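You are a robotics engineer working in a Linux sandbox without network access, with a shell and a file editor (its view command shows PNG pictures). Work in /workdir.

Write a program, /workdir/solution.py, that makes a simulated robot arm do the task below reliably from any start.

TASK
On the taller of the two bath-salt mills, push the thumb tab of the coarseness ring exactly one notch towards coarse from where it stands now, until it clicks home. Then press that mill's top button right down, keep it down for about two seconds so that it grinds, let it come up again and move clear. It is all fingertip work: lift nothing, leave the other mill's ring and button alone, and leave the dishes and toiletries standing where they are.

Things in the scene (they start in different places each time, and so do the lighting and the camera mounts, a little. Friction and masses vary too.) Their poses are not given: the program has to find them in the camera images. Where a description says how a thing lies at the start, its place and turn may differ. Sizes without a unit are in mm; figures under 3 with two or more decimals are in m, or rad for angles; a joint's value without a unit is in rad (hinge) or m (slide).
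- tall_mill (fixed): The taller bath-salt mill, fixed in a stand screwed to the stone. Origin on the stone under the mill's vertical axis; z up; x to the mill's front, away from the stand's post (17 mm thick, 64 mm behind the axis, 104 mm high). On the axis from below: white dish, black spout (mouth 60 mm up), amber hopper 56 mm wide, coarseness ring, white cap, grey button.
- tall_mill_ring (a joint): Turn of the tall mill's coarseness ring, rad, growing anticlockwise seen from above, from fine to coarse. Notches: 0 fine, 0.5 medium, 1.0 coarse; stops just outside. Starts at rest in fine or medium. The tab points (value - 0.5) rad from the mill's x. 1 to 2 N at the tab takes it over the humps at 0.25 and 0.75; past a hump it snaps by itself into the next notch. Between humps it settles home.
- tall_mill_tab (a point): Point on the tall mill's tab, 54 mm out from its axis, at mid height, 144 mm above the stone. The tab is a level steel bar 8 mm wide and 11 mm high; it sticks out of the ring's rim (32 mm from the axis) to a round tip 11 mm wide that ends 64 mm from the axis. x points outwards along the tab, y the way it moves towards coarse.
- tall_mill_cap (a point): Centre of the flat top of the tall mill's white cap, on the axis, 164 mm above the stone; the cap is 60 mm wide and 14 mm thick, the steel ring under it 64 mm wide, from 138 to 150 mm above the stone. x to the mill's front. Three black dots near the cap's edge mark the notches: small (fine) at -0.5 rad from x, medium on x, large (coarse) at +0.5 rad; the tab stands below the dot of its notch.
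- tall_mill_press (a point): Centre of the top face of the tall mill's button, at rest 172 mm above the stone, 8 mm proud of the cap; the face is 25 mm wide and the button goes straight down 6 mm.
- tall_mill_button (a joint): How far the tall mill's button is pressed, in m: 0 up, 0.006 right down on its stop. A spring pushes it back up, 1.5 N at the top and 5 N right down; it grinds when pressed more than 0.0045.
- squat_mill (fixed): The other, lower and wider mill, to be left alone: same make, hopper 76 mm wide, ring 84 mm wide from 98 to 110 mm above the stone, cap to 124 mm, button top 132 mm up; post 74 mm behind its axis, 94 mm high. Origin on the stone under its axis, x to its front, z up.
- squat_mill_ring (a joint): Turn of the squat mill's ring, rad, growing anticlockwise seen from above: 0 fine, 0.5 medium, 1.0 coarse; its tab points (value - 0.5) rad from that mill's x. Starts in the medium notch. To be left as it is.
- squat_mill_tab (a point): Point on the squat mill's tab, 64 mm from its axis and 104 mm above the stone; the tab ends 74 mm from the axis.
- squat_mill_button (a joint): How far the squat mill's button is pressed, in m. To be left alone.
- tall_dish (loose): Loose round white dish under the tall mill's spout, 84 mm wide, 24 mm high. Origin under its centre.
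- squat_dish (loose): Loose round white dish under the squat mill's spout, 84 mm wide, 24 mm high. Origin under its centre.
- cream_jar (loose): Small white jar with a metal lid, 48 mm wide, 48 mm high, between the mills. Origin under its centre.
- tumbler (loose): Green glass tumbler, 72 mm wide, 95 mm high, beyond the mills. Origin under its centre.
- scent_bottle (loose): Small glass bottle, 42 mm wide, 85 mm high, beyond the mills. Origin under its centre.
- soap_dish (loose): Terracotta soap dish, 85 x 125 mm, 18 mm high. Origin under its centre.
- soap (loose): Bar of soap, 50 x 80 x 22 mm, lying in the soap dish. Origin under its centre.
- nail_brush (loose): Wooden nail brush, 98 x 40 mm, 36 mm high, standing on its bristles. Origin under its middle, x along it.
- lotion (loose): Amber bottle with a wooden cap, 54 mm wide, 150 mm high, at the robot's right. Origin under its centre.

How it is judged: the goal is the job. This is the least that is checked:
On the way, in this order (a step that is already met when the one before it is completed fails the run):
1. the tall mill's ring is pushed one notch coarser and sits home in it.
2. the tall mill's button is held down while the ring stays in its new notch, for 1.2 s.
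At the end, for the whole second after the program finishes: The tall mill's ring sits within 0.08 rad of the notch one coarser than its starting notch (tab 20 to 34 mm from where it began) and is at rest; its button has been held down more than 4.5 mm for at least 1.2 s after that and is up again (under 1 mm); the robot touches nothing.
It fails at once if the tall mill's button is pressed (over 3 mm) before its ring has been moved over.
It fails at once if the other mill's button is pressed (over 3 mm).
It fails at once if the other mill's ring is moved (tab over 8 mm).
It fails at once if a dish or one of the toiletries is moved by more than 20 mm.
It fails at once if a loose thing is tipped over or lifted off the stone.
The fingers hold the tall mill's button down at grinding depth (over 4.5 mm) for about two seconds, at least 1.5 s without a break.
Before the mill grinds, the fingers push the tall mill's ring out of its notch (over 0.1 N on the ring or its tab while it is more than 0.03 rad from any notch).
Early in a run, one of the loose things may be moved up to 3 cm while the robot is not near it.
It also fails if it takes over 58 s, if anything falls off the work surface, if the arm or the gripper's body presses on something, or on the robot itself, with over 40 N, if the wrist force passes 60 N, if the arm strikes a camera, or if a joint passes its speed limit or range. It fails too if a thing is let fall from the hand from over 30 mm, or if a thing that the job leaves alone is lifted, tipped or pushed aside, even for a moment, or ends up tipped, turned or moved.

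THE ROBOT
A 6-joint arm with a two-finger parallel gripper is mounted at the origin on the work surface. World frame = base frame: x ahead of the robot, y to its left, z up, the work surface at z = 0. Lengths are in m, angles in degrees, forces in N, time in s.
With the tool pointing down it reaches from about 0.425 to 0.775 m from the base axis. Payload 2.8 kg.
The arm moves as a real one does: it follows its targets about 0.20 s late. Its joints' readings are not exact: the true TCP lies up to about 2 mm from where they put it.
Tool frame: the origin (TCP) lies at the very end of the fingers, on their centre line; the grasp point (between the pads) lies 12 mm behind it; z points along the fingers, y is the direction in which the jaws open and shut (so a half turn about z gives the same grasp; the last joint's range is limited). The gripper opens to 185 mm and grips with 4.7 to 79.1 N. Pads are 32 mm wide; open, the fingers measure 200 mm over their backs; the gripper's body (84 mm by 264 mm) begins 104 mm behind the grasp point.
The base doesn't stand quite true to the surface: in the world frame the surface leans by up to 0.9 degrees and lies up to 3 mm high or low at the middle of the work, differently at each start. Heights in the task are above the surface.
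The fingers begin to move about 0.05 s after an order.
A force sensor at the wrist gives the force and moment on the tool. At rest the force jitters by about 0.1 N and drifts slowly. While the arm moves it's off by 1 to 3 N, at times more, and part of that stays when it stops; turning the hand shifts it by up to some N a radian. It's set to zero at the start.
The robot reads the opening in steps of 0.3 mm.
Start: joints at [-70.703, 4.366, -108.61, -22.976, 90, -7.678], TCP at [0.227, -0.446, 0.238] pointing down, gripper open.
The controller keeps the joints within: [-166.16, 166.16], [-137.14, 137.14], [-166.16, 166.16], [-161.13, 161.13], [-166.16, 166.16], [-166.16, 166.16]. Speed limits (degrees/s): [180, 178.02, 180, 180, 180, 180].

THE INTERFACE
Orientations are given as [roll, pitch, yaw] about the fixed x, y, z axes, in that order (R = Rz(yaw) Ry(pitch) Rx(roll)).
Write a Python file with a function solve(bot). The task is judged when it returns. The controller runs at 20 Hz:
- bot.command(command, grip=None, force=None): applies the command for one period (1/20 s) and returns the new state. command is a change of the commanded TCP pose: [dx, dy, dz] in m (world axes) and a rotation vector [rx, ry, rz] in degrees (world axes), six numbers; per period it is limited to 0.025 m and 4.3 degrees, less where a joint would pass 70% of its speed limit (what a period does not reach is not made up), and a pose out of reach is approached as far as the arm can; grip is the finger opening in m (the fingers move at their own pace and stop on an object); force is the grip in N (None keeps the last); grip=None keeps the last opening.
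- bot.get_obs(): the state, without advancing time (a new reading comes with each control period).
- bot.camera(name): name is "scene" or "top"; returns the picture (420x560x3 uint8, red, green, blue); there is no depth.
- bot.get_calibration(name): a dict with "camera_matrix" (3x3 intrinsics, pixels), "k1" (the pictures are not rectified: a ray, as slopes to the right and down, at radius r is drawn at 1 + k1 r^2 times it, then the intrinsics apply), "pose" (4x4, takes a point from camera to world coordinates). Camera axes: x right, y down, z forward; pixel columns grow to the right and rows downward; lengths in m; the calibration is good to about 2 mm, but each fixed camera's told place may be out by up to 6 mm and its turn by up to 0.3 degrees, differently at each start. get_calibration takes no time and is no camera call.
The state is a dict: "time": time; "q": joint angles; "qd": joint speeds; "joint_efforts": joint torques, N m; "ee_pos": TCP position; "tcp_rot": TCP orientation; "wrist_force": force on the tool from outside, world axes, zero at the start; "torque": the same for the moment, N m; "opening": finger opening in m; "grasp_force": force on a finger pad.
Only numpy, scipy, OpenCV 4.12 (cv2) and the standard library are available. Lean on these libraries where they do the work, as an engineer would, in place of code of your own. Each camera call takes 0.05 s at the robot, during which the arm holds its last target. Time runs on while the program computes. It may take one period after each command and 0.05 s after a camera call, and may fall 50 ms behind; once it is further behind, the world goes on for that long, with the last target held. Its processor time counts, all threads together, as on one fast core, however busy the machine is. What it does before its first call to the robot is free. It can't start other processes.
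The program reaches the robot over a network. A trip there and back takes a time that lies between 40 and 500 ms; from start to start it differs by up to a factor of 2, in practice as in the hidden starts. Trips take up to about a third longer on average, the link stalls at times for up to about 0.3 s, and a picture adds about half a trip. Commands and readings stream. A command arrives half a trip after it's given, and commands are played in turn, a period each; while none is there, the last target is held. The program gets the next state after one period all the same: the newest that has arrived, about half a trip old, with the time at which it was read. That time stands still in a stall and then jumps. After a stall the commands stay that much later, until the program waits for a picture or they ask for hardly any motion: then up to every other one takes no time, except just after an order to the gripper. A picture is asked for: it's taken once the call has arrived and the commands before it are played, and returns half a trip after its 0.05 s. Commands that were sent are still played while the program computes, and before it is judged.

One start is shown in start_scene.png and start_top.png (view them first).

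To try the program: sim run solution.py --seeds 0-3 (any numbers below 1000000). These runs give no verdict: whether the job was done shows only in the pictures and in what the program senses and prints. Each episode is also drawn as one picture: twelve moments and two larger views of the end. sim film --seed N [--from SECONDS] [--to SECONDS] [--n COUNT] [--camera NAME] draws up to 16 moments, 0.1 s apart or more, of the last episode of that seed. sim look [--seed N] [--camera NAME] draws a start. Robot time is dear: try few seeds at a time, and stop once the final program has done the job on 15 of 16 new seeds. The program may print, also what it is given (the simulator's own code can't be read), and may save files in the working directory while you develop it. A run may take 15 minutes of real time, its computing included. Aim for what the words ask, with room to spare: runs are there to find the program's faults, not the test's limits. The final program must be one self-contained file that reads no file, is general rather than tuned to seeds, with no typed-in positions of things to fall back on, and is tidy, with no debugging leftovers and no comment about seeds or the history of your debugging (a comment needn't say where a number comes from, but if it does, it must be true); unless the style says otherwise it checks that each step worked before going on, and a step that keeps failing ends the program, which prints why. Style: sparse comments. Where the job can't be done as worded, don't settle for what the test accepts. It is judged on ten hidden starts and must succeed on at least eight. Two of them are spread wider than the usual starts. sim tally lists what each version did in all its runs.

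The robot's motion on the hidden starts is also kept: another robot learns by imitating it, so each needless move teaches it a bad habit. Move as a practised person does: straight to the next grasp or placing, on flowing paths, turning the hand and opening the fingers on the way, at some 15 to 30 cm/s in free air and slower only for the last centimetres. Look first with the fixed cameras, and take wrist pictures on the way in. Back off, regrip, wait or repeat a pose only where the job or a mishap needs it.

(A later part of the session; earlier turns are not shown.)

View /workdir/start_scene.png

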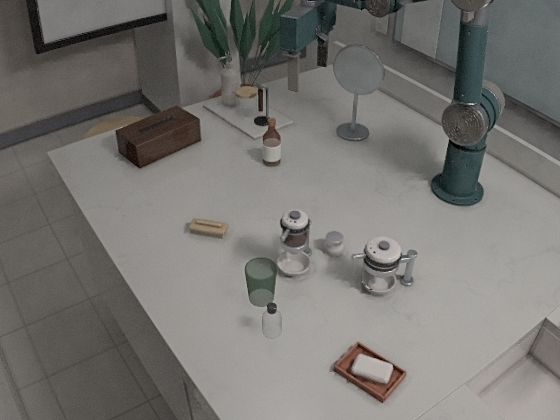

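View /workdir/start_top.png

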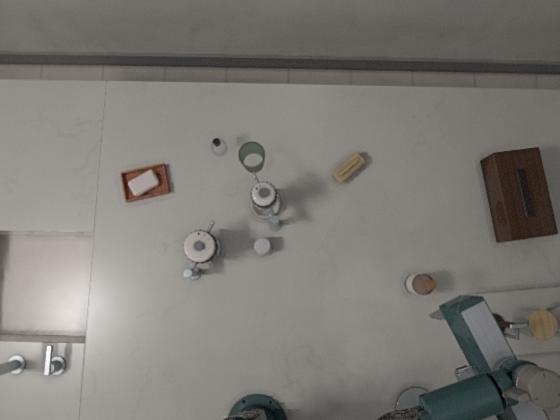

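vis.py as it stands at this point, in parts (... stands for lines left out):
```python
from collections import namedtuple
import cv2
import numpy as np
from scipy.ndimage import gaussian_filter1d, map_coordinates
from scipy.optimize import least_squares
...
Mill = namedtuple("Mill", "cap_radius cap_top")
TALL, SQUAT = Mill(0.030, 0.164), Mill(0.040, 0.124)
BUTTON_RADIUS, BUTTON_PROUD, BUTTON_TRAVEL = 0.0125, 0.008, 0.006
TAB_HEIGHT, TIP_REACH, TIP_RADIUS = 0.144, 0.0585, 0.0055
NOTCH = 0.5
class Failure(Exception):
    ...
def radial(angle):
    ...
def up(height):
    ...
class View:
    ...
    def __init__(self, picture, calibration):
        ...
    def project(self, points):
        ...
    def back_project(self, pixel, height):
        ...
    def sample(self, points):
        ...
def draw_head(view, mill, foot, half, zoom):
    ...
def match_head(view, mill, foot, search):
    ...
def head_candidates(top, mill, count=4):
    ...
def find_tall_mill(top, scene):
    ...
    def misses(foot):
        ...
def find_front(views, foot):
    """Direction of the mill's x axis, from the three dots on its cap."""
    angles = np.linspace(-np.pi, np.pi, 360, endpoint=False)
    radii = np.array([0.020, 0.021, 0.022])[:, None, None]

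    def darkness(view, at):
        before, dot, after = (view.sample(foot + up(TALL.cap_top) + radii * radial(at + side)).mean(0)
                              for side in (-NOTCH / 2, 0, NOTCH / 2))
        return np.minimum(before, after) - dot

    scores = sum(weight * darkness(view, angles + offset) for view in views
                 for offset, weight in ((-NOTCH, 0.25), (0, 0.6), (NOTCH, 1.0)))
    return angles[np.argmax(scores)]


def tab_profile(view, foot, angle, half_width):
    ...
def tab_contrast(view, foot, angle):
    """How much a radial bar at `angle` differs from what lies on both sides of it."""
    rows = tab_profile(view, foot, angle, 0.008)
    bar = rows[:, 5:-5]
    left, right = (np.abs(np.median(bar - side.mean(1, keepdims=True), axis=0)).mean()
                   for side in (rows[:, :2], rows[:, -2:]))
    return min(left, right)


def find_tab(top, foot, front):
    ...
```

```bash
cd /workdir; cat > solution.py <<'E'
"""Click the tall mill's ring one notch coarser, then hold its button down for two seconds.

The closed fingers serve as one flat fingertip. The cameras find the mill to within a
centimetre; both strokes are then measured from where the wrist sensor feels the touch.
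"""
import cv2
import numpy as np
from scipy.interpolate import BPoly
from scipy.ndimage import gaussian_filter1d, map_coordinates
from scipy.optimize import least_squares
from scipy.spatial.transform import Rotation

cv2.setNumThreads(1)

CAP_RADIUS, CAP_TOP = 0.030, 0.164
BUTTON_RADIUS, BUTTON_TOP, BUTTON_TRAVEL = 0.0125, 0.172, 0.006
SPRING_TOP, SPRING_BOTTOM = 1.5, 5.0
TAB_HEIGHT, TIP_REACH, TIP_RADIUS = 0.144, 0.0585, 0.0055
NOTCH = 0.5

PERIOD = 0.05
FINGER_THICKNESS = 0.0075
SENSOR_TO_TIP = 0.23
TRAVEL_SPEED, ACCELERATION, TURN_RATE = 0.28, 0.7, 1.2
TRAVEL_HEIGHT, CLEAR_HEIGHT = 0.215, 0.255
FORCE_LIMIT = 35.0

PUSH_HEIGHT, PUSH_REACH, PUSH_SPEED = 0.131, 0.061, 0.035
PUSH_SLANT = 0.3  # the finger's face is parallel to the tab this far into its turn
PUSH_RUN_UP = 0.020
PUSH_CLICK, PUSH_STROKE = 0.017, 0.022  # from the touch: past the hump, short of the next notch
PRESS_GAP, PRESS_SPEED, PRESS_PRELOAD = 0.012, 0.014, 0.0006
HOLD_TIME = 1.55  # the last millimetre and the delayed release bring it to about two seconds
ATTEMPTS = 3


class Failure(Exception):
    pass


def radial(angle):
    angle = np.asarray(angle, float)
    return np.stack([np.cos(angle), np.sin(angle), np.zeros_like(angle)], -1)


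def up(height):
    return np.array([0.0, 0.0, height])


class View:
    """A fresh picture with its camera model."""

    def __init__(self, bot, name, shift=(0.0, 0.0)):
        self.grey = cv2.cvtColor(bot.camera(name).astype(np.float32), cv2.COLOR_RGB2GRAY)
        calibration = bot.get_calibration(name)
        self.matrix, self.k1 = np.array(calibration["camera_matrix"]), calibration["k1"]
        self.pose = np.array(calibration["pose"])
        self.shift = np.array(shift)

    def project(self, points):
        local = (points - self.pose[:3, 3]) @ self.pose[:3, :3]
        slopes = local[..., :2] / local[..., 2:]
        slopes = slopes * (1 + self.k1 * (slopes ** 2).sum(-1, keepdims=True))
        return slopes * np.diag(self.matrix)[:2] + self.matrix[:2, 2] + self.shift

    def back_project(self, pixel, height):
        slopes = cv2.undistortPoints(np.array([[pixel - self.shift]]), self.matrix,
                                     np.array([self.k1, 0, 0, 0]))
        ray = self.pose[:3, :3] @ np.append(slopes, 1)
        return self.pose[:3, 3] + ray * (height - self.pose[2, 3]) / ray[2]

    def sample(self, points):
        pixels = self.project(points)
        return map_coordinates(self.grey, [pixels[..., 1], pixels[..., 0]], order=1, mode="nearest")


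def draw_head(view, foot, half, zoom, button_top=BUTTON_TOP):
    """Template and mask of the tall mill's ring, cap and button, centred on the cap's top."""
    parts = [(0.25, [(0.0325, 0.138), (0.0325, 0.150)]),
             (1.0, [(CAP_RADIUS, 0.150), (CAP_RADIUS, 0.157), (CAP_RADIUS - 0.006, CAP_TOP)]),
             (0.5, [(BUTTON_RADIUS, CAP_TOP), (BUTTON_RADIUS, button_top)])]
    fine = 8
    size = (2 * half + 1) * fine
    shade = np.full((size, size), 0.8, np.float32)
    mask = np.zeros_like(shade)
    circle = radial(np.linspace(0, 2 * np.pi, 48, endpoint=False))
    centre = view.project(foot + up(CAP_TOP))
    for brightness, rims in parts:
        pixels = view.project(np.vstack([foot + radius * circle + up(z) for radius, z in rims]))
        hull = cv2.convexHull(np.int32(np.round(((pixels - centre) * fine + (size - 1) / 2) * 16)))
        cv2.fillConvexPoly(shade, hull, brightness, shift=4)
        cv2.fillConvexPoly(mask, hull, 1.0, shift=4)
    shade = cv2.GaussianBlur(shade, (0, 0), 0.5 * fine)
    shape = ((2 * half + 1) * zoom,) * 2
    return (cv2.resize(shade, shape, interpolation=cv2.INTER_AREA),
            np.float32(cv2.resize(mask, shape, interpolation=cv2.INTER_AREA) > 0.5))


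def correlate(picture, template, mask):
    scores = cv2.matchTemplate(picture, template, cv2.TM_CCOEFF_NORMED, mask=mask)
    return np.where(np.abs(scores) <= 1, scores, 0)


def match_head(view, foot, search, button_top=BUTTON_TOP):
    """Score and pixel of the cap's centre, within `search` pixels of where `foot` puts it."""
    half, zoom = 28, 3
    centre = np.round(view.project(foot + up(CAP_TOP)))
    patch = cv2.getRectSubPix(view.grey, (2 * (half + search) + 1,) * 2, tuple(centre))
    patch = cv2.resize(patch, None, fx=zoom, fy=zoom, interpolation=cv2.INTER_CUBIC)
    _, score, _, best = cv2.minMaxLoc(correlate(patch, *draw_head(view, foot, half, zoom, button_top)))
    return score, centre + np.array(best) / zoom - search


def head_candidates(top, count=4):
    """Feet of the best matches of the head in the whole top picture."""
    half = 22
    scores = correlate(top.grey, *draw_head(top, np.append(top.pose[:2, 3], 0), half, 1))
    for _ in range(count):
        best = cv2.minMaxLoc(scores)[3]
        cv2.circle(scores, best, 12, -1, -1)
        yield top.back_project(np.array(best) + half, CAP_TOP) - up(CAP_TOP)


def find_foot(top, scene):
    """Foot of the tall mill's axis; both views are then shifted to agree with it."""
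    found = []
    for foot in head_candidates(top):
        top_score, top_pixel = match_head(top, foot, 3)
        scene_score, scene_pixel = match_head(scene, foot, 12)
        found.append((min(top_score, scene_score), foot, top_pixel, scene_pixel))
    score, foot, top_pixel, scene_pixel = max(found, key=lambda entry: entry[0])
    if score < 0.65:
        raise Failure(f"the tall mill is not seen by both cameras (match {score:.2f})")

    def misses(foot):
        return top_pixel - top.project(foot + up(CAP_TOP)), scene_pixel - scene.project(foot + up(CAP_TOP))

    def residuals(foot, pixel_spread=1.6, height_spread=0.0025):
        return np.append(np.concatenate(misses(foot)) / pixel_spread, foot[2] / height_spread)

    foot = least_squares(residuals, foot, x_scale=0.001).x
    top.shift, scene.shift = misses(foot)
    return foot


def find_front(views, foot):
    """Direction of the mill's x axis, from the three dots on its cap."""
    angles = np.linspace(-np.pi, np.pi, 360, endpoint=False)
    radii = np.array([0.020, 0.021, 0.022])[:, None, None]

    def darkness(view, at):
        before, dot, after = (view.sample(foot + up(CAP_TOP) + radii * radial(at + side)).mean(0)
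                              for side in (-NOTCH / 2, 0, NOTCH / 2))
        return np.minimum(before, after) - dot

    scores = sum(weight * darkness(view, angles + offset) for view in views
                 for offset, weight in ((-NOTCH, 0.25), (0, 0.6), (NOTCH, 1.0)))
    return angles[np.argmax(scores)]


def tab_contrast(top, foot, angle):
    """How much a radial bar at `angle` differs from what lies on both sides of it."""
    along = np.linspace(0.040, 0.061, 15)[:, None, None]
    across = np.linspace(-0.008, 0.008, 17)[:, None]
    rows = top.sample(foot + up(TAB_HEIGHT) + along * radial(angle) + across * radial(angle + np.pi / 2))
    return min(np.abs(np.median(rows[:, 5:-5] - side.mean(1, keepdims=True), axis=0)).mean()
               for side in (rows[:, :2], rows[:, -2:]))


def find_tab(top, foot, front):
    """Direction of the tab, which stands in the fine or the medium notch."""
    angles = front + np.arange(-NOTCH - 0.2, 0.2, 0.01)
    scores = gaussian_filter1d([tab_contrast(top, foot, angle) for angle in angles], 3)
    if scores.max() < 5:
        raise Failure("the tab is not seen in the fine or the medium notch")
    return angles[np.argmax(scores)]


class Mill:
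    """The tall mill as first seen, and checks of later pictures against that."""

    def __init__(self, bot):
        top, self.scene = View(bot, "top"), View(bot, "scene")
        self.foot = find_foot(top, self.scene)
        self.tab = find_tab(top, self.foot, find_front([top, self.scene], self.foot))

    def look(self, bot):
        return View(bot, "scene", self.scene.shift)

    def change_at(self, view, angle):
        return 99

    def tab_moved_over(self, view):
        return min(self.change_at(view, self.tab), self.change_at(view, self.tab + NOTCH)) > 3

    def button_is_up(self, view):
        raised, sunk = (match_head(view, self.foot, 1, top)[0] for top in (BUTTON_TOP, BUTTON_TOP - BUTTON_TRAVEL))
        return raised > sunk


def bezier(*controls):
    return BPoly(np.array(controls)[:, None], [0, 1])(np.linspace(0, 1, 80))


def swing(start, end):
    """Path from `start` to `end` that curves round the robot's base."""
    ends = [(np.hypot(x, y), np.arctan2(y, x), z) for x, y, z in (start, end)]
    reach, bearing, height = np.linspace(*ends, 200).T
    return reach[:, None] * radial(bearing) + np.outer(height, up(1))


def distances(path):
    return np.append(0, np.cumsum(np.linalg.norm(np.diff(path, axis=0), axis=1)))


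class Arm:
    """Streams the commanded pose of the closed hand, which points straight down."""

    def __init__(self, bot):
        self.bot = bot
        self.state = bot.get_obs()
        self.target = np.array(self.state["ee_pos"])
        self.rotation = Rotation.from_euler("xyz", self.state["tcp_rot"], degrees=True)
        self.yaw = np.radians(self.state["tcp_rot"][2])

    def step(self, target):
        rotation = Rotation.from_euler("xyz", [np.pi, 0, self.yaw])
        turn = (rotation * self.rotation.inv()).as_rotvec(degrees=True)
        self.state = self.bot.command(np.append(target - self.target, turn), grip=0.0, force=20.0)
        self.target, self.rotation = np.array(target), rotation

    def advance(self, direction, goal, speed):
        """One period along `direction`, towards the coordinate `goal` on it."""
        self.step(self.target + direction * np.clip(goal - self.target @ direction, 0, speed * PERIOD))

    def readings(self, seconds):
        """The latest state, once per period, for at most `seconds`."""
        for _ in range(round(seconds / PERIOD)):
            if np.linalg.norm(self.state["wrist_force"]) > FORCE_LIMIT:
                raise Failure("the fingers meet far too much resistance")
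            yield self.state

    def follow(self, path, speed, end_speed=0.0, yaws=None):
        """Run along a dense path from rest, within the limits of speed, turn rate and acceleration."""
        along = distances(path)
        steps = np.diff(along)
        yaws = np.full(len(path), self.yaw) if yaws is None else yaws
        bend = np.linalg.norm(np.gradient(np.gradient(path, along, axis=0), along, axis=0), axis=1)
        limit = np.minimum(np.sqrt(ACCELERATION / (bend + 1e-6)),
                           TURN_RATE / (np.abs(np.gradient(yaws, along)) + 1e-6))
        limit = np.minimum(limit, speed)
        limit[[0, -1]] = 0, end_speed
        speeds = np.sqrt(np.min(limit ** 2 + 2 * ACCELERATION * np.abs(along[:, None] - along), axis=1))
        times = np.append(0, np.cumsum(2 * steps / (speeds[1:] + speeds[:-1])))
        for time in np.linspace(0, times[-1], int(times[-1] / PERIOD) + 2)[1:]:
            self.yaw = np.interp(time, times, yaws)
            self.step(np.array([np.interp(time, times, axis) for axis in path.T]))


def swoop_to(arm, entry, heading):
    """Swing over, turning the hand on the way, and come down at `entry` already moving sideways."""
    side = radial(heading + np.pi / 2)
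    above, low = np.append(entry[:2], TRAVEL_HEIGHT), entry + up(0.025)
    level = swing(arm.target, above)
    level = level[:max(1, np.sum(np.linalg.norm(level - above, axis=1) > 0.12))]
    path = np.vstack([level, bezier(level[-1], above, low)[1:], bezier(low, entry, entry + 0.006 * side)[1:]])

    bearing = np.arctan2(entry[1], entry[0])
    yaw = bearing + (heading - bearing + np.pi / 2) % np.pi - np.pi / 2
    along = distances(path)
    share = np.minimum(along / (along[-1] - 0.05), 1)
    yaws = arm.yaw + (yaw - arm.yaw) * share * (2 - share)
    arm.follow(path, np.interp(along[-1] - along, [0.01, 0.12], [0.06, TRAVEL_SPEED]), PUSH_SPEED, yaws)


def push_tab(arm, foot, tab):
    """Push the tab over one hump. Returns its felt offset from the expected place, or None if missed."""
    heading = tab + PUSH_SLANT
    out, side = radial(heading), radial(heading + np.pi / 2)
    contact = (foot + up(PUSH_HEIGHT) + PUSH_REACH * out
               - (TIP_REACH * np.sin(PUSH_SLANT) + TIP_RADIUS + FINGER_THICKNESS) * side)
    swoop_to(arm, contact - PUSH_RUN_UP * side, heading)

    # Readings come late, so the command stays within one stroke of the last place known to be free.
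    expected = contact @ side
    free, touch, unloaded = expected - PUSH_RUN_UP, None, []
    for state in arm.readings(5.0):
        place = state["ee_pos"] @ side
        load = -state["torque"] @ out / SENSOR_TO_TIP  # far steadier than the force reading
        if touch is None:
            down = state["ee_pos"][2] < contact[2] + 0.010
            if down and unloaded and load - np.median(unloaded[-8:]) > 0.45:
                touch = (free + place) / 2
            else:
                unloaded.append(load)
                free = place if down else free
        start = min(free, expected) if touch is None else touch
        if place > start + PUSH_CLICK and arm.target @ side > start + PUSH_STROKE - 1e-4:
            return None if touch is None else (touch - expected) * side
        arm.advance(side, start + PUSH_STROKE, PUSH_SPEED)
    raise Failure("the tab does not give way")


def hop_to_button(arm, foot):
    hover = foot + up(BUTTON_TOP + PRESS_GAP)
    here = arm.target
    arm.follow(bezier(here, here + up(0.050), here + up(0.075), hover + up(0.030), hover), 0.18)


def turn_ring(arm, mill):
    """Move the ring over and confirm it from above the button. Returns the mill's foot as felt."""
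    foot = mill.foot
    for _ in range(ATTEMPTS):
        offset = push_tab(arm, foot, mill.tab)
        if offset is None:
            foot = foot - 0.006 * radial(mill.tab + PUSH_SLANT)  # the finger passed outside the tip
        else:
            foot = foot + offset
        hop_to_button(arm, foot)
        if mill.tab_moved_over(mill.look(arm.bot)):
            return foot
    raise Failure("the tab is not seen in the next notch")


def press_button(arm, foot):
    """Press the button on to its stop. Returns the vertical force reading of the free hand."""
    down = up(-1)
    stiffness = (SPRING_BOTTOM - SPRING_TOP) / BUTTON_TRAVEL
    free, touch, unloaded = arm.target @ down, None, [arm.state["wrist_force"][2]]
    for state in arm.readings(8.0):
        place = state["ee_pos"] @ down
        load = state["wrist_force"][2] - np.median(unloaded)
        if load < 0.6 * SPRING_TOP or place < free - 0.002:
            unloaded.append(state["wrist_force"][2])
            free, touch = max(free, place), None
        elif touch is None:
            touch = max(free, place - max(load - SPRING_TOP, 0) / stiffness)
        if touch is None:
            if -place < foot[2] + BUTTON_TOP - PRESS_GAP:
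                raise Failure("the button is not felt where it was seen")
            goal = free + BUTTON_TRAVEL
        elif load > SPRING_BOTTOM + 1:
            if place - touch < 0.75 * BUTTON_TRAVEL:
                raise Failure("the button stops short of grinding depth")
            return np.median(unloaded)
        else:
            goal = max(touch + BUTTON_TRAVEL + PRESS_PRELOAD, place + 0.001)
        arm.advance(down, goal, PRESS_SPEED)
    raise Failure("the button does not reach its stop")


def hold_button(arm, unloaded):
    since = arm.state["time"]
    for state in arm.readings(HOLD_TIME):
        if state["wrist_force"][2] - unloaded < SPRING_BOTTOM - 1.5:
            raise Failure(f"the button slipped after {state['time'] - since:.1f} s")
        arm.step(arm.target)


def move_clear(arm):
    if arm.target[2] < CLEAR_HEIGHT - 0.001:
        arm.follow(bezier(arm.target, np.append(arm.target[:2], CLEAR_HEIGHT)), 0.2)


def find_mill(bot):
    for _ in range(ATTEMPTS - 1):
        try:
            return Mill(bot)
        except Failure:
            continue
    return Mill(bot)


def do_job(bot):
    mill = find_mill(bot)
    arm = Arm(bot)
    try:
        foot = turn_ring(arm, mill)
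        hold_button(arm, press_button(arm, foot))
    finally:
        move_clear(arm)
    view = mill.look(bot)
    if not mill.button_is_up(view):
        raise Failure("the button is not seen to have come up again")
    if not mill.tab_moved_over(view):
        raise Failure("the tab is no longer seen in its new notch")


def solve(bot):
    try:
        do_job(bot)
    except Failure as failure:
        print(f"Stopped: {failure}.")
    else:
        print("Done: ring one notch coarser, button held down and up again.")
E
cat > wrap_tail.py <<'E'

_solve=solve
class Spy:
    def __init__(s,b): s.b=b;s.log=[];s.pics=[];s.cal={};s.tag='';s.notes={}
    def get_obs(s): s.o=s.b.get_obs();s.p=np.array(s.o['ee_pos']);return s.o
    def get_calibration(s,n): s.cal[n]=s.b.get_calibration(n);return s.cal[n]
    def camera(s,n): im=s.b.camera(n);s.pics.append((n,im));return im
    def command(s,c,**k): o=s.b.command(c,**k);s.p=s.p+c[:3];s.log.append((s.tag,s.p,o,np.array(c)));return o
def solve(bot):
    import pickle
    spy=Spy(bot);g=globals()
    def tagged(n):
        f=g[n]
        def w(*a):
            old=spy.tag;spy.tag=n;r=f(*a);spy.tag=old;spy.notes.setdefault(n,[]).append((r.foot,r.tab,r.scene.shift) if n=='find_mill' else r);return r
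        g[n]=w
    for n in 'find_mill find_front swoop_to push_tab hop_to_button press_button hold_button move_clear'.split(): tagged(n)
    _solve(spy)
    for _ in range(8): spy.command(np.zeros(6))
    foot=spy.notes['find_mill'][0][0];name='log/r%d_%d.pkl'%(foot[0]*1e3,foot[1]*1e3);print(name)
    pickle.dump(dict(log=spy.log,pics=spy.pics,cal=spy.cal,notes=spy.notes),open(name,'wb'))
E
cat > rep.py <<'E'
import sys,pickle,numpy as np
from solution import *
np.set_printoptions(precision=1,suppress=True,linewidth=200)
V='-v' in sys.argv
for f in [a for a in sys.argv[1:] if a!='-v']:
    d=pickle.load(open(f,'rb'));N=d['notes'];foot,tab,_=N['find_mill'][0];b=tab+.3;R=np.array([radial(b),radial(b+np.pi/2),[0,0,1]])
    L=d['log'];tag=np.array([l[0] for l in L]);t=np.array([l[2]['time'] for l in L]);P=np.array([R@(l[2]['ee_pos']-foot) for l in L])*1e3
    F=np.array([R@l[2]['wrist_force'] for l in L]);T=np.array([R@l[2]['torque'] for l in L])
    if V:
        for i,l in enumerate(L): print(l[0][:5],'%.2f'%t[i],R@(l[1]-foot)*1e3,P[i],F[i],'%.2f'%(-T[i,0]/.23),'v %.0f w %.1f'%(np.linalg.norm(l[3][:3])*2e4,l[3][5]))
    pu=tag=='push_tab';ld=-T[pu,0]/.23;ld-=np.median(ld[:8]);off=[None if o is None else round(o@R[1]*1e3,1) for o in N.get('push_tab',[])]
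    s=f'{f[4:-4]:10} tab {tab:5.2f} rel {tab-N["find_front"][0]:5.2f} off {off} peak {ld.max():.1f} noise {np.abs(ld[:8]).max():.2f}'
    if 'press_button' in N:
        fz=F[:,2]-N['press_button'][0];i0=np.argmax(tag=='press_button');h=tag=='hold_button';zs=np.median(P[h,2])
        deep=np.where((P[:,2]<zs+1.4)&(np.arange(len(t))>i0))[0]
        tc=P[(np.arange(len(t))>i0+5)&(fz>1.1),2][0]
        s+=f' | touch {tc:.1f} travel {tc-zs:.1f} F {fz[h].min():.1f}..{fz[h].max():.1f} held {t[deep[-1]]-t[deep[0]]:.2f} press {np.sum(tag=="press_button")*.05:.1f}s'
    print(s,'maxdt %.2f end %.1f'%(np.diff(t[pu|(tag=='press_button')]).clip(0,9)[np.diff(np.where(pu|(tag=='press_button'))[0])==1][1:].max(),t[-1]))
E
cat solution.py wrap_tail.py > dev.py; sim run dev.py --seeds 3-5; python3 rep.py log/r*; python3 rep.py -v log/r546_280.pkl
```

```text
seed 3: ran (12.57 s, 0.07 s of it while the program computed)
  peaks (forces smoothed over 0.04 s; joint_speed as a share of its limit): {'wrist_N': 10.57, 'joint_speed': 0.28}
  printed:
    Done: ring one notch coarser, button held down and up again.
    log/r510_-143.pkl
seed 4: ran (12.22 s, 0.1 s of it while the program computed)
  peaks (forces smoothed over 0.04 s; joint_speed as a share of its limit): {'wrist_N': 9.06, 'joint_speed': 0.23}
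  printed:
    Done: ring one notch coarser, button held down and up again.
    log/r527_-206.pkl
seed 5: ran (13.13 s, 0.08 s of it while the program computed)
  peaks (forces smoothed over 0.04 s; joint_speed as a share of its limit): {'wrist_N': 10.03, 'joint_speed': 0.18}
  printed:
    Done: ring one notch coarser, button held down and up again.
    log/r546_280.pkl
seed 3 drawn, picture: /workdir/pics/film_18_3.png
seed 4 drawn, picture: /workdir/pics/film_18_4.png
seed 5 drawn, picture: /workdir/pics/film_18_5.png
3 run
r510_-143  tab  0.81 rel -0.01 off [np.float64(1.7)] peak 2.2 noise 0.04 | touch 169.0 travel 5.5 F 7.5..8.4 held 2.16 press 2.1s maxdt 0.11 end 11.1
r527_-206  tab -0.11 rel -0.02 off [np.float64(0.5)] peak 2.3 noise 0.11 | touch 174.3 travel 5.4 F 6.4..7.2 held 2.94 press 2.5s maxdt 0.22 end 10.8
r546_280   tab -0.66 rel -0.56 off [np.float64(5.1)] peak 1.9 noise 0.10 | touch 174.3 travel 6.0 F 6.4..8.2 held 2.20 press 1.7s maxdt 0.08 end 11.7
swoop 0.63 [ -38.5 -791.2  236.6] [ -39.8 -792.3  236.6] [ 0.   0.1 -0.1] -0.05 v 36 w 0.2
swoop 0.67 [ -37.1 -790.   236.5] [ -39.8 -792.3  236.7] [ 0.1  0.  -0. ] -0.02 v 36 w 0.2
swoop 0.73 [ -33.8 -787.4  236.4] [ -39.8 -792.2  236.6] [-0.   0.2  0. ] -0.05 v 85 w 0.4
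swoop 0.78 [ -29.1 -783.5  236.2] [ -39.9 -792.3  236.7] [ 0.1  0.2 -0.1] -0.03 v 121 w 0.6
swoop 0.83 [ -23.2 -778.5  236. ] [ -39.8 -792.3  236.7] [-0.2 -0.2 -0. ] 0.10 v 155 w 0.8
swoop 0.88 [ -16.1 -772.3  235.7] [ -39.4 -791.8  236.7] [-0.3 -0.3 -0.2] 0.19 v 190 w 0.9
swoop 0.94 [  -7.8 -764.7  235.3] [ -37.9 -790.3  236.8] [-0.9 -0.5 -0.2] 0.26 v 224 w 1.1
swoop 0.98 [   1.5 -755.8  234.9] [ -35.8 -788.5  237.3] [-1.6 -0.5  0.2] 0.24 v 258 w 1.2
swoop 1.04 [  11.2 -745.9  234.5] [ -31.2 -784.9  238.2] [-1.3 -0.3  0.7] 0.18 v 278 w 1.3
swoop 1.09 [  20.7 -735.8  234.1] [ -26.1 -781.   238.5] [-1.6 -1.1  1.2] 0.24 v 278 w 1.3
swoop 1.13 [  29.9 -725.4  233.6] [ -21.1 -776.8  238.3] [-1.2 -0.7  0.8] 0.33 v 278 w 1.3
swoop 1.18 [  38.8 -714.7  233.2] [ -15.5 -771.8  237.8] [-0.9 -0.5  0.9] 0.28 v 278 w 1.2
swoop 1.23 [  47.4 -703.8  232.8] [  -6.6 -763.4  237.2] [-2.1 -0.9  0.2] 0.23 v 278 w 1.2
swoop 1.27 [  55.8 -692.7  232.4] [   0.5 -756.6  236.8] [-0.7 -0.6 -0.2] 0.23 v 278 w 1.2
swoop 1.33 [  63.8 -681.4  232. ] [  10.8 -746.3  236.3] [-0.7 -0.1 -0.5] 0.23 v 278 w 1.2
swoop 1.39 [  71.5 -669.8  231.5] [  21.3 -735.   235.8] [ 0.7 -1.5  0.2] 0.13 v 278 w 1.1
swoop 1.43 [  78.9 -658.   231.1] [  28.7 -726.6  235.5] [-0.1 -0.8 -0.1] 0.18 v 278 w 1.1
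swoop 1.48 [  86.  -646.1  230.7] [  37.5 -716.2  235. ] [ 0.1 -0.6 -0.5] 0.18 v 278 w 1.1
swoop 1.54 [  92.8 -634.   230.3] [  47.4 -703.6  234.6] [ 0.5 -0.6 -0.6] 0.16 v 278 w 1.1
swoop 1.59 [  99.2 -621.7  229.9] [  55.7 -692.5  234.2] [-0.2  0.2 -0.1] 0.09 v 278 w 1.0
swoop 1.63 [ 105.3 -609.2  229.5] [  62.4 -683.1  233.8] [-0.7  0.5 -0.6] 0.13 v 278 w 1.0
swoop 1.68 [ 111.1 -596.6  229.1] [  68.9 -673.5  233.5] [ 0.1  0.1 -0.3] 0.11 v 278 w 1.0
swoop 1.74 [ 116.6 -583.8  228.7] [  78.8 -657.9  232.9] [-0.5 -0.9  0.7] 0.15 v 278 w 1.0
swoop 1.78 [ 121.7 -570.9  228.3] [  84.7 -648.   232.6] [-0.6 -1.8  0. ] 0.19 v 278 w 1.0
swoop 1.83 [ 126.5 -557.9  227.9] [  91.5 -635.9  232.1] [ 0.  -0.6  0. ] 0.16 v 278 w 0.9
swoop 1.88 [ 131.  -544.7  227.5] [  98.  -623.6  231.7] [-0.8 -0.6  0.1] 0.17 v 278 w 0.9
swoop 1.94 [ 135.1 -531.4  227.1] [ 105.2 -609.1  231.2] [-0.3 -0.6 -0.1] 0.16 v 278 w 0.9
swoop 1.98 [ 138.9 -518.1  226.7] [ 110.1 -598.6  230.9] [-0.3 -1.1  0.8] 0.23 v 278 w 0.9
swoop 1.98 [ 142.3 -504.6  226.3] [ 110.1 -598.6  230.9] [-0.3 -1.1  0.8] 0.23 v 278 w 0.8
swoop 2.09 [ 145.4 -491.1  225.9] [ 121.6 -570.8  230.1] [ 0.6 -0.5  1. ] 0.21 v 278 w 0.8
swoop 2.14 [ 148.2 -477.5  225.5] [ 126.5 -557.8  229.7] [-1.2 -0.8  0.1] 0.19 v 278 w 0.8
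swoop 2.19 [ 150.6 -463.8  225.1] [ 131.  -544.7  229.4] [-0.3 -0.8 -0. ] 0.22 v 278 w 0.8
swoop 2.24 [ 152.7 -450.1  224.7] [ 135.2 -531.4  229. ] [-0.9 -0.8  0. ] 0.16 v 278 w 0.7
swoop 2.29 [ 154.4 -436.3  224.3] [ 139.  -518.1  228.7] [-0.6 -1.2  0.4] 0.24 v 278 w 0.7
swoop 2.33 [ 155.8 -422.5  223.9] [ 142.  -506.9  228.5] [-0.9 -1.5 -0.2] 0.26 v 278 w 0.7
swoop 2.39 [ 156.9 -408.6  223.5] [ 145.8 -491.1  228.1] [-1.1 -2.   0.1] 0.25 v 278 w 0.7
swoop 2.44 [ 157.6 -394.7  223.1] [ 148.7 -477.5  227.8] [-0.3 -2.   0.2] 0.25 v 278 w 0.6
swoop 2.48 [ 157.9 -380.8  222.7] [ 150.8 -466.1  227.5] [-0.  -2.  -0.1] 0.27 v 278 w 0.6
swoop 2.53 [ 157.9 -367.   222.4] [ 153.1 -452.4  227.3] [-0.  -1.5  0.1] 0.26 v 278 w 0.6
swoop 2.59 [ 157.6 -353.1  222. ] [ 155.3 -436.3  227. ] [-0.3 -1.   0.8] 0.26 v 278 w 0.6
swoop 2.64 [ 157.  -339.2  221.6] [ 156.9 -422.5  226.7] [-0.4 -0.5  0.6] 0.29 v 278 w 0.5
swoop 2.68 [ 156.  -325.3  221.2] [ 157.9 -410.9  226.5] [-0.  -0.7  0.9] 0.26 v 278 w 0.5
swoop 2.73 [ 154.7 -311.5  220.8] [ 158.9 -397.   226.3] [-0.5 -0.7  0.1] 0.25 v 278 w 0.5
swoop 2.79 [ 153.  -297.7  220.5] [ 159.6 -380.7  226. ] [ 0.2 -0.9  0.2] 0.29 v 278 w 0.5
swoop 2.84 [ 151.  -284.   220.1] [ 159.6 -366.8  225.6] [-0.1 -1.8 -0.3] 0.27 v 278 w 0.5
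swoop 2.88 [ 148.7 -270.3  219.7] [ 159.3 -355.2  225.3] [-0.3 -1.5 -0.4] 0.31 v 278 w 0.4
swoop 2.93 [ 146.1 -256.6  219.3] [ 158.7 -341.3  224.9] [ 0.9 -1.4 -0.1] 0.22 v 278 w 0.4
swoop 2.98 [ 143.1 -243.1  219. ] [ 157.8 -327.4  224.6] [ 0.6 -1.7  0.8] 0.28 v 278 w 0.4
swoop 3.03 [ 139.8 -229.6  218.6] [ 156.5 -313.5  224.2] [ 0.7 -1.3 -0.2] 0.27 v 278 w 0.4
swoop 3.08 [ 136.2 -216.1  218.2] [ 154.9 -299.6  223.8] [-0.8 -1.3 -0.2] 0.29 v 278 w 0.3
swoop 3.14 [ 132.3 -202.8  217.9] [ 152.6 -283.5  223.4] [-0.5 -2.5  0.1] 0.31 v 278 w 0.3
swoop 3.18 [ 128.1 -189.6  217.5] [ 150.7 -272.1  223.1] [ 0.2 -1.7  0.8] 0.31 v 278 w 0.3
swoop 3.24 [ 123.6 -176.5  217.1] [ 147.6 -256.1  222.6] [-0.2 -1.1  0.9] 0.37 v 277 w 0.3
swoop 3.29 [ 119.1 -164.4  216.8] [ 144.6 -242.5  222.2] [-0.9 -1.4  1.9] 0.29 v 257 w 0.2
swoop 3.33 [ 114.5 -153.9  216.5] [ 141.9 -231.2  222. ] [-0.8 -1.9  1.3] 0.29 v 229 w 0.2
swoop 3.39 [ 108.7 -142.8  215.9] [ 137.7 -215.5  221.5] [-0.3 -1.3  0.1] 0.33 v 252 w 0.2
swoop 3.42 [ 102.4 -130.5  214.7] [ 135.2 -206.6  221.3] [-1.5 -2.1 -0.3] 0.28 v 277 w 0.2
swoop 3.48 [  96.1 -118.3  213. ] [ 130.4 -191.3  220.9] [-2.  -1.8  0.2] 0.20 v 278 w 0.2
swoop 3.53 [  89.8 -106.1  210.6] [ 126.  -178.8  220.5] [-0.5 -1.3 -0.4] 0.18 v 277 w 0.1
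swoop 3.59 [ 84.  -94.9 207.4] [ 120.5 -164.8  220. ] [-1.2 -1.2 -0.1] 0.31 v 261 w 0.1
swoop 3.64 [ 78.9 -84.9 203.7] [ 115.2 -153.   219.4] [-0.5 -1.1 -0.3] 0.33 v 236 w 0.1
swoop 3.68 [ 74.4 -76.3 199.3] [ 110.3 -143.2  218.4] [-0.3 -0.6  0.1] 0.28 v 214 w 0.0
swoop 3.68 [ 70.6 -68.9 194.4] [ 110.3 -143.2  218.4] [-0.3 -0.6  0.1] 0.28 v 193 w 0.0
swoop 3.78 [ 67.5 -62.8 188.9] [  97.5 -119.8  214.5] [-0.3 -1.2 -0.1] 0.27 v 175 w 0.0
swoop 3.83 [ 65.  -58.1 183. ] [  91.8 -108.4  212.1] [-0.1 -1.4 -0.7] 0.18 v 158 w 0.0
swoop 3.87 [ 63.3 -54.7 177. ] [  88.1 -101.2  210.3] [-0.3 -0.2 -0.7] -0.13 v 144 w 0.0
swoop 3.94 [ 62.1 -52.4 171. ] [ 81.2 -87.4 205.9] [-1.5 -1.1  0.2] 0.16 v 130 w 0.0
swoop 3.98 [ 61.4 -51.1 165.3] [ 78.4 -80.4 203.8] [-0.5 -0.5  0.2] 0.14 v 118 w 0.0
swoop 4.04 [ 61.1 -50.4 160. ] [ 75.4 -71.5 200.3] [ 0.4 -1.   2.1] 0.03 v 107 w 0.0
swoop 4.09 [ 61.  -50.3 155.2] [ 72.7 -65.3 195.6] [-0.7 -0.6  1.2] -0.00 v 97 w 0.0
swoop 4.14 [ 61.  -50.2 150.8] [ 69.7 -60.7 189.2] [-1.6 -1.  -0.3] 0.14 v 87 w 0.0
swoop 4.18 [ 61.  -50.  146.9] [ 67.5 -57.6 183.8] [-0.8 -0.8 -0.2] 0.12 v 79 w 0.0
swoop 4.23 [ 61.  -49.8 143.3] [ 65.6 -54.7 177.6] [-0.7 -0.8  0.2] 0.12 v 72 w 0.0
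swoop 4.28 [ 61.  -49.3 140.1] [ 64.3 -52.6 171.9] [-0.9 -0.9  0.1] 0.18 v 65 w 0.0
swoop 4.33 [ 61.  -48.8 137.1] [ 63.6 -51.1 166.5] [-0.7 -0.8  0.4] 0.18 v 60 w 0.0
swoop 4.39 [ 61.  -47.8 134.3] [ 63.  -50.1 160.8] [-0.5 -1.1  0.3] 0.24 v 59 w 0.0
swoop 4.43 [ 61.  -46.3 131.8] [ 62.7 -49.7 156.9] [-0.4 -0.7  0.2] 0.24 v 58 w 0.0
swoop 4.48 [ 61.  -44.3 131. ] [ 62.4 -49.5 152.3] [-1.  -1.  -0.3] 0.22 v 43 w 0.0
push_ 4.54 [ 61.  -42.5 131. ] [ 62.  -49.3 147.3] [-1.  -1.8 -0.4] 0.39 v 35 w 0.0
push_ 4.58 [ 61.  -40.8 131. ] [ 61.8 -49.  144.1] [-0.5 -1.4 -0.1] 0.32 v 35 w 0.0
push_ 4.62 [ 61. -39. 131.] [ 61.7 -48.7 141.8] [-0.6 -1.  -0.3] 0.39 v 35 w 0.0
push_ 4.69 [ 61.  -37.3 131. ] [ 61.4 -47.6 137.1] [-0.7 -1.3 -0.5] 0.44 v 35 w 0.0
push_ 4.74 [ 61.  -35.5 131. ] [ 61.2 -46.4 134.7] [-0.5 -0.8  0.5] 0.29 v 35 w 0.0
push_ 4.79 [ 61.  -33.8 131. ] [ 60.4 -45.4 132.5] [-0.8 -1.7 -0.3] 0.28 v 35 w 0.0
push_ 4.84 [ 61. -32. 131.] [ 59.3 -44.4 130.4] [-1.5 -1.4 -0.8] 0.38 v 35 w 0.0
push_ 4.89 [ 61.  -30.3 131. ] [ 58.8 -43.  129.4] [-1.4 -1.4 -1.3] 0.45 v 35 w 0.0
push_ 4.93 [ 61.  -28.5 131. ] [ 59.1 -41.3 129.4] [-1.3 -1.4 -0.6] 0.37 v 35 w 0.0
push_ 4.97 [ 61.  -26.8 131. ] [ 59.9 -39.5 130.1] [-1.3 -1.3 -0.7] 0.34 v 35 w 0.0
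push_ 5.04 [ 61. -25. 131.] [ 61.1 -36.3 131.4] [-0.5 -0.7 -0.3] 0.29 v 35 w 0.0
push_ 5.08 [ 61.  -23.3 131. ] [ 61.6 -34.5 132. ] [-0.7 -0.7  0.3] 0.23 v 35 w 0.0
push_ 5.13 [ 61.  -21.5 131. ] [ 61.6 -32.7 132. ] [-0.4 -1.4  0.2] 0.30 v 35 w 0.0
push_ 5.19 [ 61.  -19.8 131. ] [ 61.4 -30.8 131.8] [-0.5 -1.3  0. ] 0.34 v 35 w 0.0
push_ 5.23 [ 61. -18. 131.] [ 61.4 -29.4 131.7] [-0.6 -1.5 -0.1] 0.39 v 35 w 0.0
push_ 5.29 [ 61.  -16.3 131. ] [ 61.3 -27.4 131.6] [-0.8 -1.5 -0.4] 0.35 v 35 w 0.0
push_ 5.33 [ 61.  -14.5 131. ] [ 61.2 -26.  131.5] [-0.5 -1.3 -0.5] 0.38 v 35 w 0.0
push_ 5.39 [ 61.  -12.8 131. ] [ 61.5 -24.4 131.5] [ 0.6 -3.  -0.1] 2.31 v 35 w 0.0
push_ 5.44 [ 61. -11. 131.] [ 61.8 -22.9 131.5] [ 0.9 -3.3 -0.3] 2.26 v 35 w 0.0
push_ 5.49 [ 61.   -9.3 131. ] [ 61.9 -21.3 131.5] [ 0.8 -3.1 -0.1] 2.02 v 35 w 0.0
push_ 5.54 [ 61.   -7.5 131. ] [ 61.8 -19.5 131.5] [ 0.7 -2.7 -0. ] 1.69 v 35 w 0.0
push_ 5.58 [ 61.   -5.8 131. ] [ 61.7 -18.  131.5] [ 0.7 -2.3 -0.2] 1.48 v 35 w 0.0
push_ 5.63 [ 61.  -4. 131.] [ 61.6 -16.2 131.4] [-0.1 -2.6 -0.1] 1.29 v 35 w 0.0
push_ 5.68 [ 61.   -3.2 131. ] [ 61.5 -14.3 131.4] [ 0.1 -2.2  0. ] 0.96 v 16 w 0.0
push_ 5.74 [ 61.   -3.2 131. ] [ 61.3 -12.2 131.3] [-0.4 -1.5 -0. ] 0.75 v 0 w 0.0
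push_ 5.79 [ 61.   -3.2 131. ] [ 61.2 -10.4 131.3] [-0.4 -1.8  0.2] 0.61 v 0 w 0.0
push_ 5.83 [ 61.   -3.2 131. ] [ 61.2  -8.9 131.3] [-0.6 -1.7  0.3] 0.46 v 0 w 0.0
push_ 5.88 [ 61.   -3.2 131. ] [ 61.   -7.  131.3] [-0.8 -1.3  0.1] 0.18 v 0 w 0.0
hop_t 5.94 [ 61.   -3.2 132.4] [ 61.   -5.4 131.3] [-1.  -1.1 -0.2] 0.21 v 28 w 0.0
hop_t 5.99 [ 61.   -3.2 134.3] [ 61.   -4.5 131.3] [-0.6 -1.2  0.1] 0.19 v 38 w 0.0
hop_t 6.04 [ 61.   -3.2 138.3] [ 61.   -4.  131.3] [-0.3 -1.3 -0.2] 0.25 v 79 w 0.0
hop_t 6.09 [ 60.9  -3.2 143.9] [ 61.   -3.7 131.2] [-0.6 -1.2 -0.3] 0.26 v 113 w 0.0
hop_t 6.12 [ 60.7  -3.2 151.1] [ 60.9  -3.7 131.3] [-0.6 -1.3 -0.2] 0.32 v 145 w 0.0
hop_t 6.17 [ 60.1  -3.1 159.6] [ 60.8  -3.6 131.3] [-0.5 -1.5 -0.2] 0.28 v 170 w 0.0
hop_t 6.24 [ 58.8  -2.9 168.2] [ 60.6  -3.9 131.4] [-0.6 -1.3 -0.4] 0.20 v 173 w 0.0
hop_t 6.28 [ 56.5  -2.6 176.5] [ 60.2  -4.1 131.9] [-0.9 -1.3 -1.3] 0.34 v 173 w 0.0
hop_t 6.33 [ 53.   -2.1 184. ] [ 59.8  -4.4 134.4] [-0.9 -1.5 -1.8] 0.26 v 167 w 0.0
hop_t 6.38 [ 48.5  -1.5 190.2] [ 59.8  -4.4 139.3] [-0.8 -1.2 -1.7] 0.34 v 153 w 0.0
hop_t 6.43 [ 42.9  -0.8 195. ] [ 59.8  -4.1 146.1] [-0.2 -1.4 -1.1] 0.34 v 149 w 0.0
hop_t 6.48 [ 36.3   0.1 198.7] [ 59.5  -3.7 153.8] [ 0.3 -1.8 -0.7] 0.33 v 151 w 0.0
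hop_t 6.53 [ 28.9   1.1 200.9] [ 58.6  -3.3 161.8] [ 0.1 -1.3 -1.1] 0.36 v 155 w 0.0
hop_t 6.59 [ 21.4   2.2 201.5] [ 56.5  -2.7 171. ] [-0.3 -1.   0.2] 0.35 v 154 w 0.0
hop_t 6.63 [ 14.4   3.1 200.6] [ 54.1  -2.2 177.1] [ 0.3 -1.   0.4] 0.35 v 143 w 0.0
hop_t 6.68 [  8.6   3.9 198.3] [ 50.4  -1.5 183.7] [-0.1 -0.9  0.5] 0.37 v 125 w 0.0
hop_t 6.73 [  4.3   4.5 195.1] [ 46.   -0.3 190.2] [-0.5 -2.1  0.5] 0.49 v 108 w 0.0
hop_t 6.79 [  1.5   4.9 191. ] [ 40.4   1.9 197.3] [-0.2 -1.7  1.2] 0.24 v 98 w 0.0
hop_t 6.84 [  0.3   5.  187.2] [ 34.    3.1 200.7] [ 0.2 -1.2  0.9] 0.23 v 80 w 0.0
hop_t 6.88 [  0.    5.1 185.1] [ 29.    3.4 201.5] [-0.3 -0.1  1.2] 0.12 v 43 w 0.0
hop_t 6.93 [  0.    5.1 184. ] [ 19.7   3.1 199.9] [-1.4 -1.3 -0.7] 0.37 v 22 w 0.0
press 7.22 [  0.    5.1 183.3] [  0.8   4.5 186.8] [-0.9 -1.6 -0.4] 0.31 v 14 w 0.0
press 7.27 [  0.    5.1 182.6] [  0.5   4.6 186.2] [-0.5 -1.5 -0.1] 0.33 v 14 w 0.0
press 7.32 [  0.    5.1 181.9] [  0.5   4.7 186. ] [-0.8 -1.4  0. ] 0.36 v 14 w 0.0
press 7.38 [  0.    5.1 181.2] [  0.6   4.9 185.9] [-0.5 -1.4  0.1] 0.34 v 14 w 0.0
press 7.41 [  0.    5.1 180.5] [  0.6   4.9 185.8] [-0.6 -1.6  0.1] 0.34 v 14 w 0.0
press 7.47 [  0.    5.1 179.8] [  0.7   5.  185.7] [-0.6 -1.5 -0. ] 0.27 v 14 w 0.0
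press 7.52 [  0.    5.1 179.1] [  0.6   5.1 185.3] [-0.7 -1.3  0.2] 0.35 v 14 w 0.0
press 7.58 [  0.    5.1 178.4] [  0.6   5.  184.3] [-0.7 -1.4 -0.1] 0.31 v 14 w 0.0
press 7.62 [  0.    5.1 178. ] [  0.5   5.  183.5] [-0.6 -1.8 -0.1] 0.38 v 8 w 0.0
press 7.67 [  0.    5.1 177.5] [  0.3   4.9 182.4] [-1.  -1.4 -0.1] 0.32 v 10 w 0.0
press 7.72 [  0.    5.1 176.8] [  0.3   4.9 181.3] [-0.6 -1.5 -0.3] 0.30 v 14 w 0.0
press 7.78 [  0.    5.1 176.1] [  0.2   4.9 180.4] [-0.7 -1.3  0.1] 0.29 v 14 w 0.0
press 7.82 [  0.    5.1 175.4] [  0.2   4.9 179.7] [-0.8 -1.4 -0.3] 0.35 v 14 w 0.0
press 7.87 [  0.    5.1 174.7] [  0.1   4.9 179. ] [-0.6 -1.4 -0.1] 0.32 v 14 w 0.0
press 7.92 [  0.    5.1 174. ] [  0.1   5.  178.3] [-0.5 -1.4 -0.1] 0.32 v 14 w 0.0
press 7.97 [  0.    5.1 173.3] [  0.2   5.  177.8] [-0.5 -1.1  0. ] 0.28 v 14 w 0.0
press 8.02 [  0.    5.1 172.6] [  0.1   5.  177.1] [-0.6 -1.   0. ] 0.27 v 14 w 0.0
press 8.07 [  0.    5.1 171.9] [  0.1   5.  176.3] [-0.5 -1.2  0.2] 0.27 v 14 w 0.0
press 8.12 [  0.    5.1 171.2] [  0.1   5.  175.6] [-0.5 -1.3 -0.1] 0.24 v 14 w 0.0
press 8.16 [  0.    5.1 170.5] [  0.1   5.  175.1] [-0.6 -1.4  0.1] 0.31 v 14 w 0.0
press 8.22 [  0.    5.1 169.8] [  0.    5.1 174.3] [-1.1 -1.8  1.2] 0.67 v 14 w 0.0
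press 8.27 [  0.    5.1 169.1] [  0.    5.1 173.7] [-1.8 -2.1  1.6] 1.19 v 14 w 0.0
press 8.32 [  0.    5.1 168.4] [  0.    5.1 173. ] [-2.2 -2.3  2.3] 1.45 v 14 w 0.0
press 8.37 [  0.    5.1 167.7] [  0.    5.1 172.5] [-2.3 -2.5  2.5] 1.57 v 14 w 0.0
press 8.42 [  0.    5.1 167.7] [  0.    5.1 171.8] [-2.7 -2.5  2.7] 1.58 v 0 w 0.0
press 8.47 [  0.    5.1 167.7] [  0.    5.1 171. ] [-3.  -2.5  3.5] 1.69 v 0 w 0.0
press 8.53 [  0.    5.1 167.7] [  0.1   5.1 170.3] [-3.4 -2.8  3.6] 1.79 v 0 w 0.0
press 8.57 [  0.    5.1 167.7] [  0.    5.1 169.7] [-3.2 -2.3  4.1] 1.61 v 0 w 0.0
press 8.62 [  0.    5.1 167.7] [  0.    5.1 169.2] [-3.6 -2.3  4.2] 1.52 v 0 w 0.0
press 8.67 [  0.    5.1 167.7] [  0.    5.1 168.8] [-3.5 -2.5  4.5] 1.60 v 0 w 0.0
press 8.72 [  0.    5.1 167.7] [  0.    5.1 168.6] [-3.6 -2.7  4.8] 1.65 v 0 w 0.0
press 8.76 [  0.    5.1 167.6] [  0.    5.1 168.5] [-3.8 -2.8  4.8] 1.69 v 3 w 0.0
press 8.82 [  0.    5.1 167.5] [  0.    5.1 168.4] [-4.6 -3.4  6. ] 2.38 v 2 w 0.0
hold_ 8.88 [  0.    5.1 167.5] [  0.1   5.1 168.4] [-5.  -3.6  6.3] 2.67 v 0 w 0.0
hold_ 8.90 [  0.    5.1 167.5] [  0.1   5.2 168.4] [-4.9 -3.8  6.3] 2.74 v 0 w 0.0
hold_ 8.97 [  0.    5.1 167.5] [  0.1   5.2 168.4] [-5.3 -4.1  6.7] 3.05 v 0 w 0.0
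hold_ 9.00 [  0.    5.1 167.5] [  0.1   5.2 168.4] [-5.3 -4.2  6.8] 3.22 v 0 w 0.0
hold_ 9.07 [  0.    5.1 167.5] [  0.1   5.2 168.4] [-5.8 -4.5  7.4] 3.58 v 0 w 0.0
hold_ 9.12 [  0.    5.1 167.5] [  0.1   5.2 168.4] [-5.9 -4.6  7.7] 3.62 v 0 w 0.0
hold_ 9.16 [  0.    5.1 167.5] [  0.    5.2 168.4] [-5.1 -5.5  7.7] 4.73 v 0 w 0.0
hold_ 9.22 [  0.    5.1 167.5] [  0.1   5.2 168.4] [-4.9 -5.8  7.7] 4.95 v 0 w 0.0
hold_ 9.27 [  0.    5.1 167.5] [  0.1   5.2 168.4] [-4.9 -5.7  7.9] 5.06 v 0 w 0.0
hold_ 9.32 [  0.    5.1 167.5] [  0.    5.2 168.4] [-5.1 -5.8  7.8] 5.05 v 0 w 0.0
hold_ 9.38 [  0.    5.1 167.5] [  0.    5.2 168.4] [-4.9 -5.8  7.9] 5.09 v 0 w 0.0
hold_ 9.42 [  0.    5.1 167.5] [  0.    5.2 168.4] [-4.9 -5.8  8.1] 5.08 v 0 w 0.0
hold_ 9.47 [  0.    5.1 167.5] [  0.1   5.2 168.4] [-5.1 -5.9  7.9] 5.08 v 0 w 0.0
hold_ 9.52 [  0.    5.1 167.5] [  0.    5.2 168.3] [-5.1 -5.9  7.9] 5.09 v 0 w 0.0
hold_ 9.55 [  0.    5.1 167.5] [  0.1   5.2 168.4] [-5.2 -5.8  7.9] 5.14 v 0 w 0.0
hold_ 9.62 [  0.    5.1 167.5] [  0.    5.2 168.3] [-5.  -5.8  7.9] 5.10 v 0 w 0.0
hold_ 9.67 [  0.    5.1 167.5] [  0.1   5.2 168.4] [-5.  -5.9  8.1] 5.10 v 0 w 0.0
hold_ 9.72 [  0.    5.1 167.5] [  0.    5.2 168.4] [-5.  -5.9  7.9] 5.07 v 0 w 0.0
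hold_ 9.76 [  0.    5.1 167.5] [  0.    5.2 168.4] [-5.1 -5.9  7.9] 5.07 v 0 w 0.0
hold_ 9.82 [  0.    5.1 167.5] [  0.    5.2 168.3] [-5.1 -5.9  7.9] 5.05 v 0 w 0.0
hold_ 9.88 [  0.    5.1 167.5] [  0.1   5.2 168.4] [-5.1 -5.8  8. ] 5.09 v 0 w 0.0
hold_ 9.92 [  0.    5.1 167.5] [  0.1   5.2 168.4] [-5.1 -5.9  8. ] 5.13 v 0 w 0.0
hold_ 9.97 [  0.    5.1 167.5] [  0.1   5.2 168.4] [-5.1 -5.8  7.9] 5.06 v 0 w 0.0
hold_ 10.02 [  0.    5.1 167.5] [  0.1   5.2 168.4] [-5.  -5.9  8. ] 5.09 v 0 w 0.0
hold_ 10.07 [  0.    5.1 167.5] [  0.1   5.2 168.4] [-5.  -5.8  8. ] 5.12 v 0 w 0.0
hold_ 10.12 [  0.    5.1 167.5] [  0.1   5.2 168.4] [-5.  -5.9  7.9] 5.07 v 0 w 0.0
hold_ 10.18 [  0.    5.1 167.5] [  0.1   5.2 168.4] [-5. -6.  8.] 5.09 v 0 w 0.0
hold_ 10.22 [  0.    5.1 167.5] [  0.    5.2 168.4] [-5.1 -5.9  7.9] 5.10 v 0 w 0.0
hold_ 10.26 [  0.    5.1 167.5] [  0.1   5.2 168.4] [-5.  -5.9  7.8] 5.09 v 0 w 0.0
hold_ 10.32 [  0.    5.1 167.5] [  0.    5.2 168.4] [-4.9 -5.8  7.9] 5.10 v 0 w 0.0
hold_ 10.37 [  0.    5.1 167.5] [  0.1   5.2 168.3] [-4.9 -5.9  7.8] 5.12 v 0 w 0.0
move_ 10.43 [  0.    5.1 168.4] [  0.1   5.2 168.4] [-4.9 -5.8  7.9] 5.06 v 19 w 0.0
move_ 10.47 [  0.    5.1 170.7] [  0.1   5.2 168.4] [-5.  -5.9  7.9] 5.10 v 45 w 0.0
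move_ 10.52 [  0.    5.1 174.7] [  0.1   5.2 168.4] [-5.1 -5.9  7.9] 5.10 v 80 w 0.0
move_ 10.57 [  0.    5.1 180.2] [  0.1   5.2 168.4] [-5.1 -5.8  8.1] 5.13 v 111 w 0.0
move_ 10.62 [  0.    5.1 187.4] [  0.1   5.2 168.4] [-5.  -5.7  7.8] 5.08 v 143 w 0.0
move_ 10.67 [  0.    5.1 196.2] [  0.1   5.2 168.4] [-5.1 -5.9  7.8] 5.12 v 175 w 0.0
move_ 10.72 [  0.    5.1 205.7] [ -0.1   5.1 168.4] [2.5 1.5 6.8] -3.02 v 191 w 0.0
move_ 10.78 [  0.    5.1 215.2] [ -0.7   4.5 169.5] [2.5 1.4 2.9] -2.75 v 191 w 0.0
move_ 10.82 [  0.    5.1 224.8] [ -1.2   4.  171.8] [1.4 0.8 1. ] -1.65 v 191 w 0.0
move_ 10.87 [  0.    5.1 233.6] [ -1.7   3.6 176.4] [-0.7 -1.6 -1.6] 0.36 v 175 w 0.0
move_ 10.92 [  0.    5.1 240.7] [ -2.    3.4 182.6] [-1.1 -1.4 -0.6] 0.26 v 143 w 0.0
move_ 10.97 [  0.    5.1 246.3] [ -1.8   3.5 190.4] [-0.8 -0.9 -0.2] 0.25 v 111 w 0.0
move_ 11.02 [  0.    5.1 250.3] [ -1.6   3.7 199.1] [-0.8 -1.3  0.4] 0.30 v 80 w 0.0
move_ 11.06 [  0.    5.1 252.6] [ -1.3   4.  206.7] [-0.1 -0.8  0.2] 0.29 v 45 w 0.0
move_ 11.12 [  0.    5.1 253.5] [ -0.8   4.4 218.5] [-0.1 -1.1  0.4] 0.28 v 19 w 0.0
 11.38 [  0.    5.1 253.5] [ -0.3   4.9 245.6] [-0.9 -1.2  0.1] 0.34 v 0 w 0.0
 11.43 [  0.    5.1 253.5] [ -0.4   4.8 248. ] [-0.9 -1.6  0.6] 0.30 v 0 w 0.0
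 11.47 [  0.    5.1 253.5] [ -0.4   4.8 249.2] [-1.1 -1.4  0.4] 0.33 v 0 w 0.0
 11.53 [  0.    5.1 253.5] [ -0.4   4.8 250.3] [-0.9 -1.4 -0.1] 0.32 v 0 w 0.0
 11.56 [  0.    5.1 253.5] [ -0.4   4.8 250.9] [-0.7 -1.3  0. ] 0.29 v 0 w 0.0
 11.63 [  0.    5.1 253.5] [ -0.3   4.8 251.8] [-0.6 -1.   0.1] 0.28 v 0 w 0.0
 11.68 [  0.    5.1 253.5] [ -0.3   4.9 252.2] [-0.6 -1.4  0.2] 0.28 v 0 w 0.0
 11.72 [  0.    5.1 253.5] [ -0.3   4.9 252.5] [-0.7 -1.3 -0. ] 0.29 v 0 w 0.0
r546_280   tab -0.66 rel -0.56 off [np.float64(5.1)] peak 1.9 noise 0.10 | touch 174.3 travel 6.0 F 6.4..8.2 held 2.20 press 1.7s maxdt 0.08 end 11.7
```

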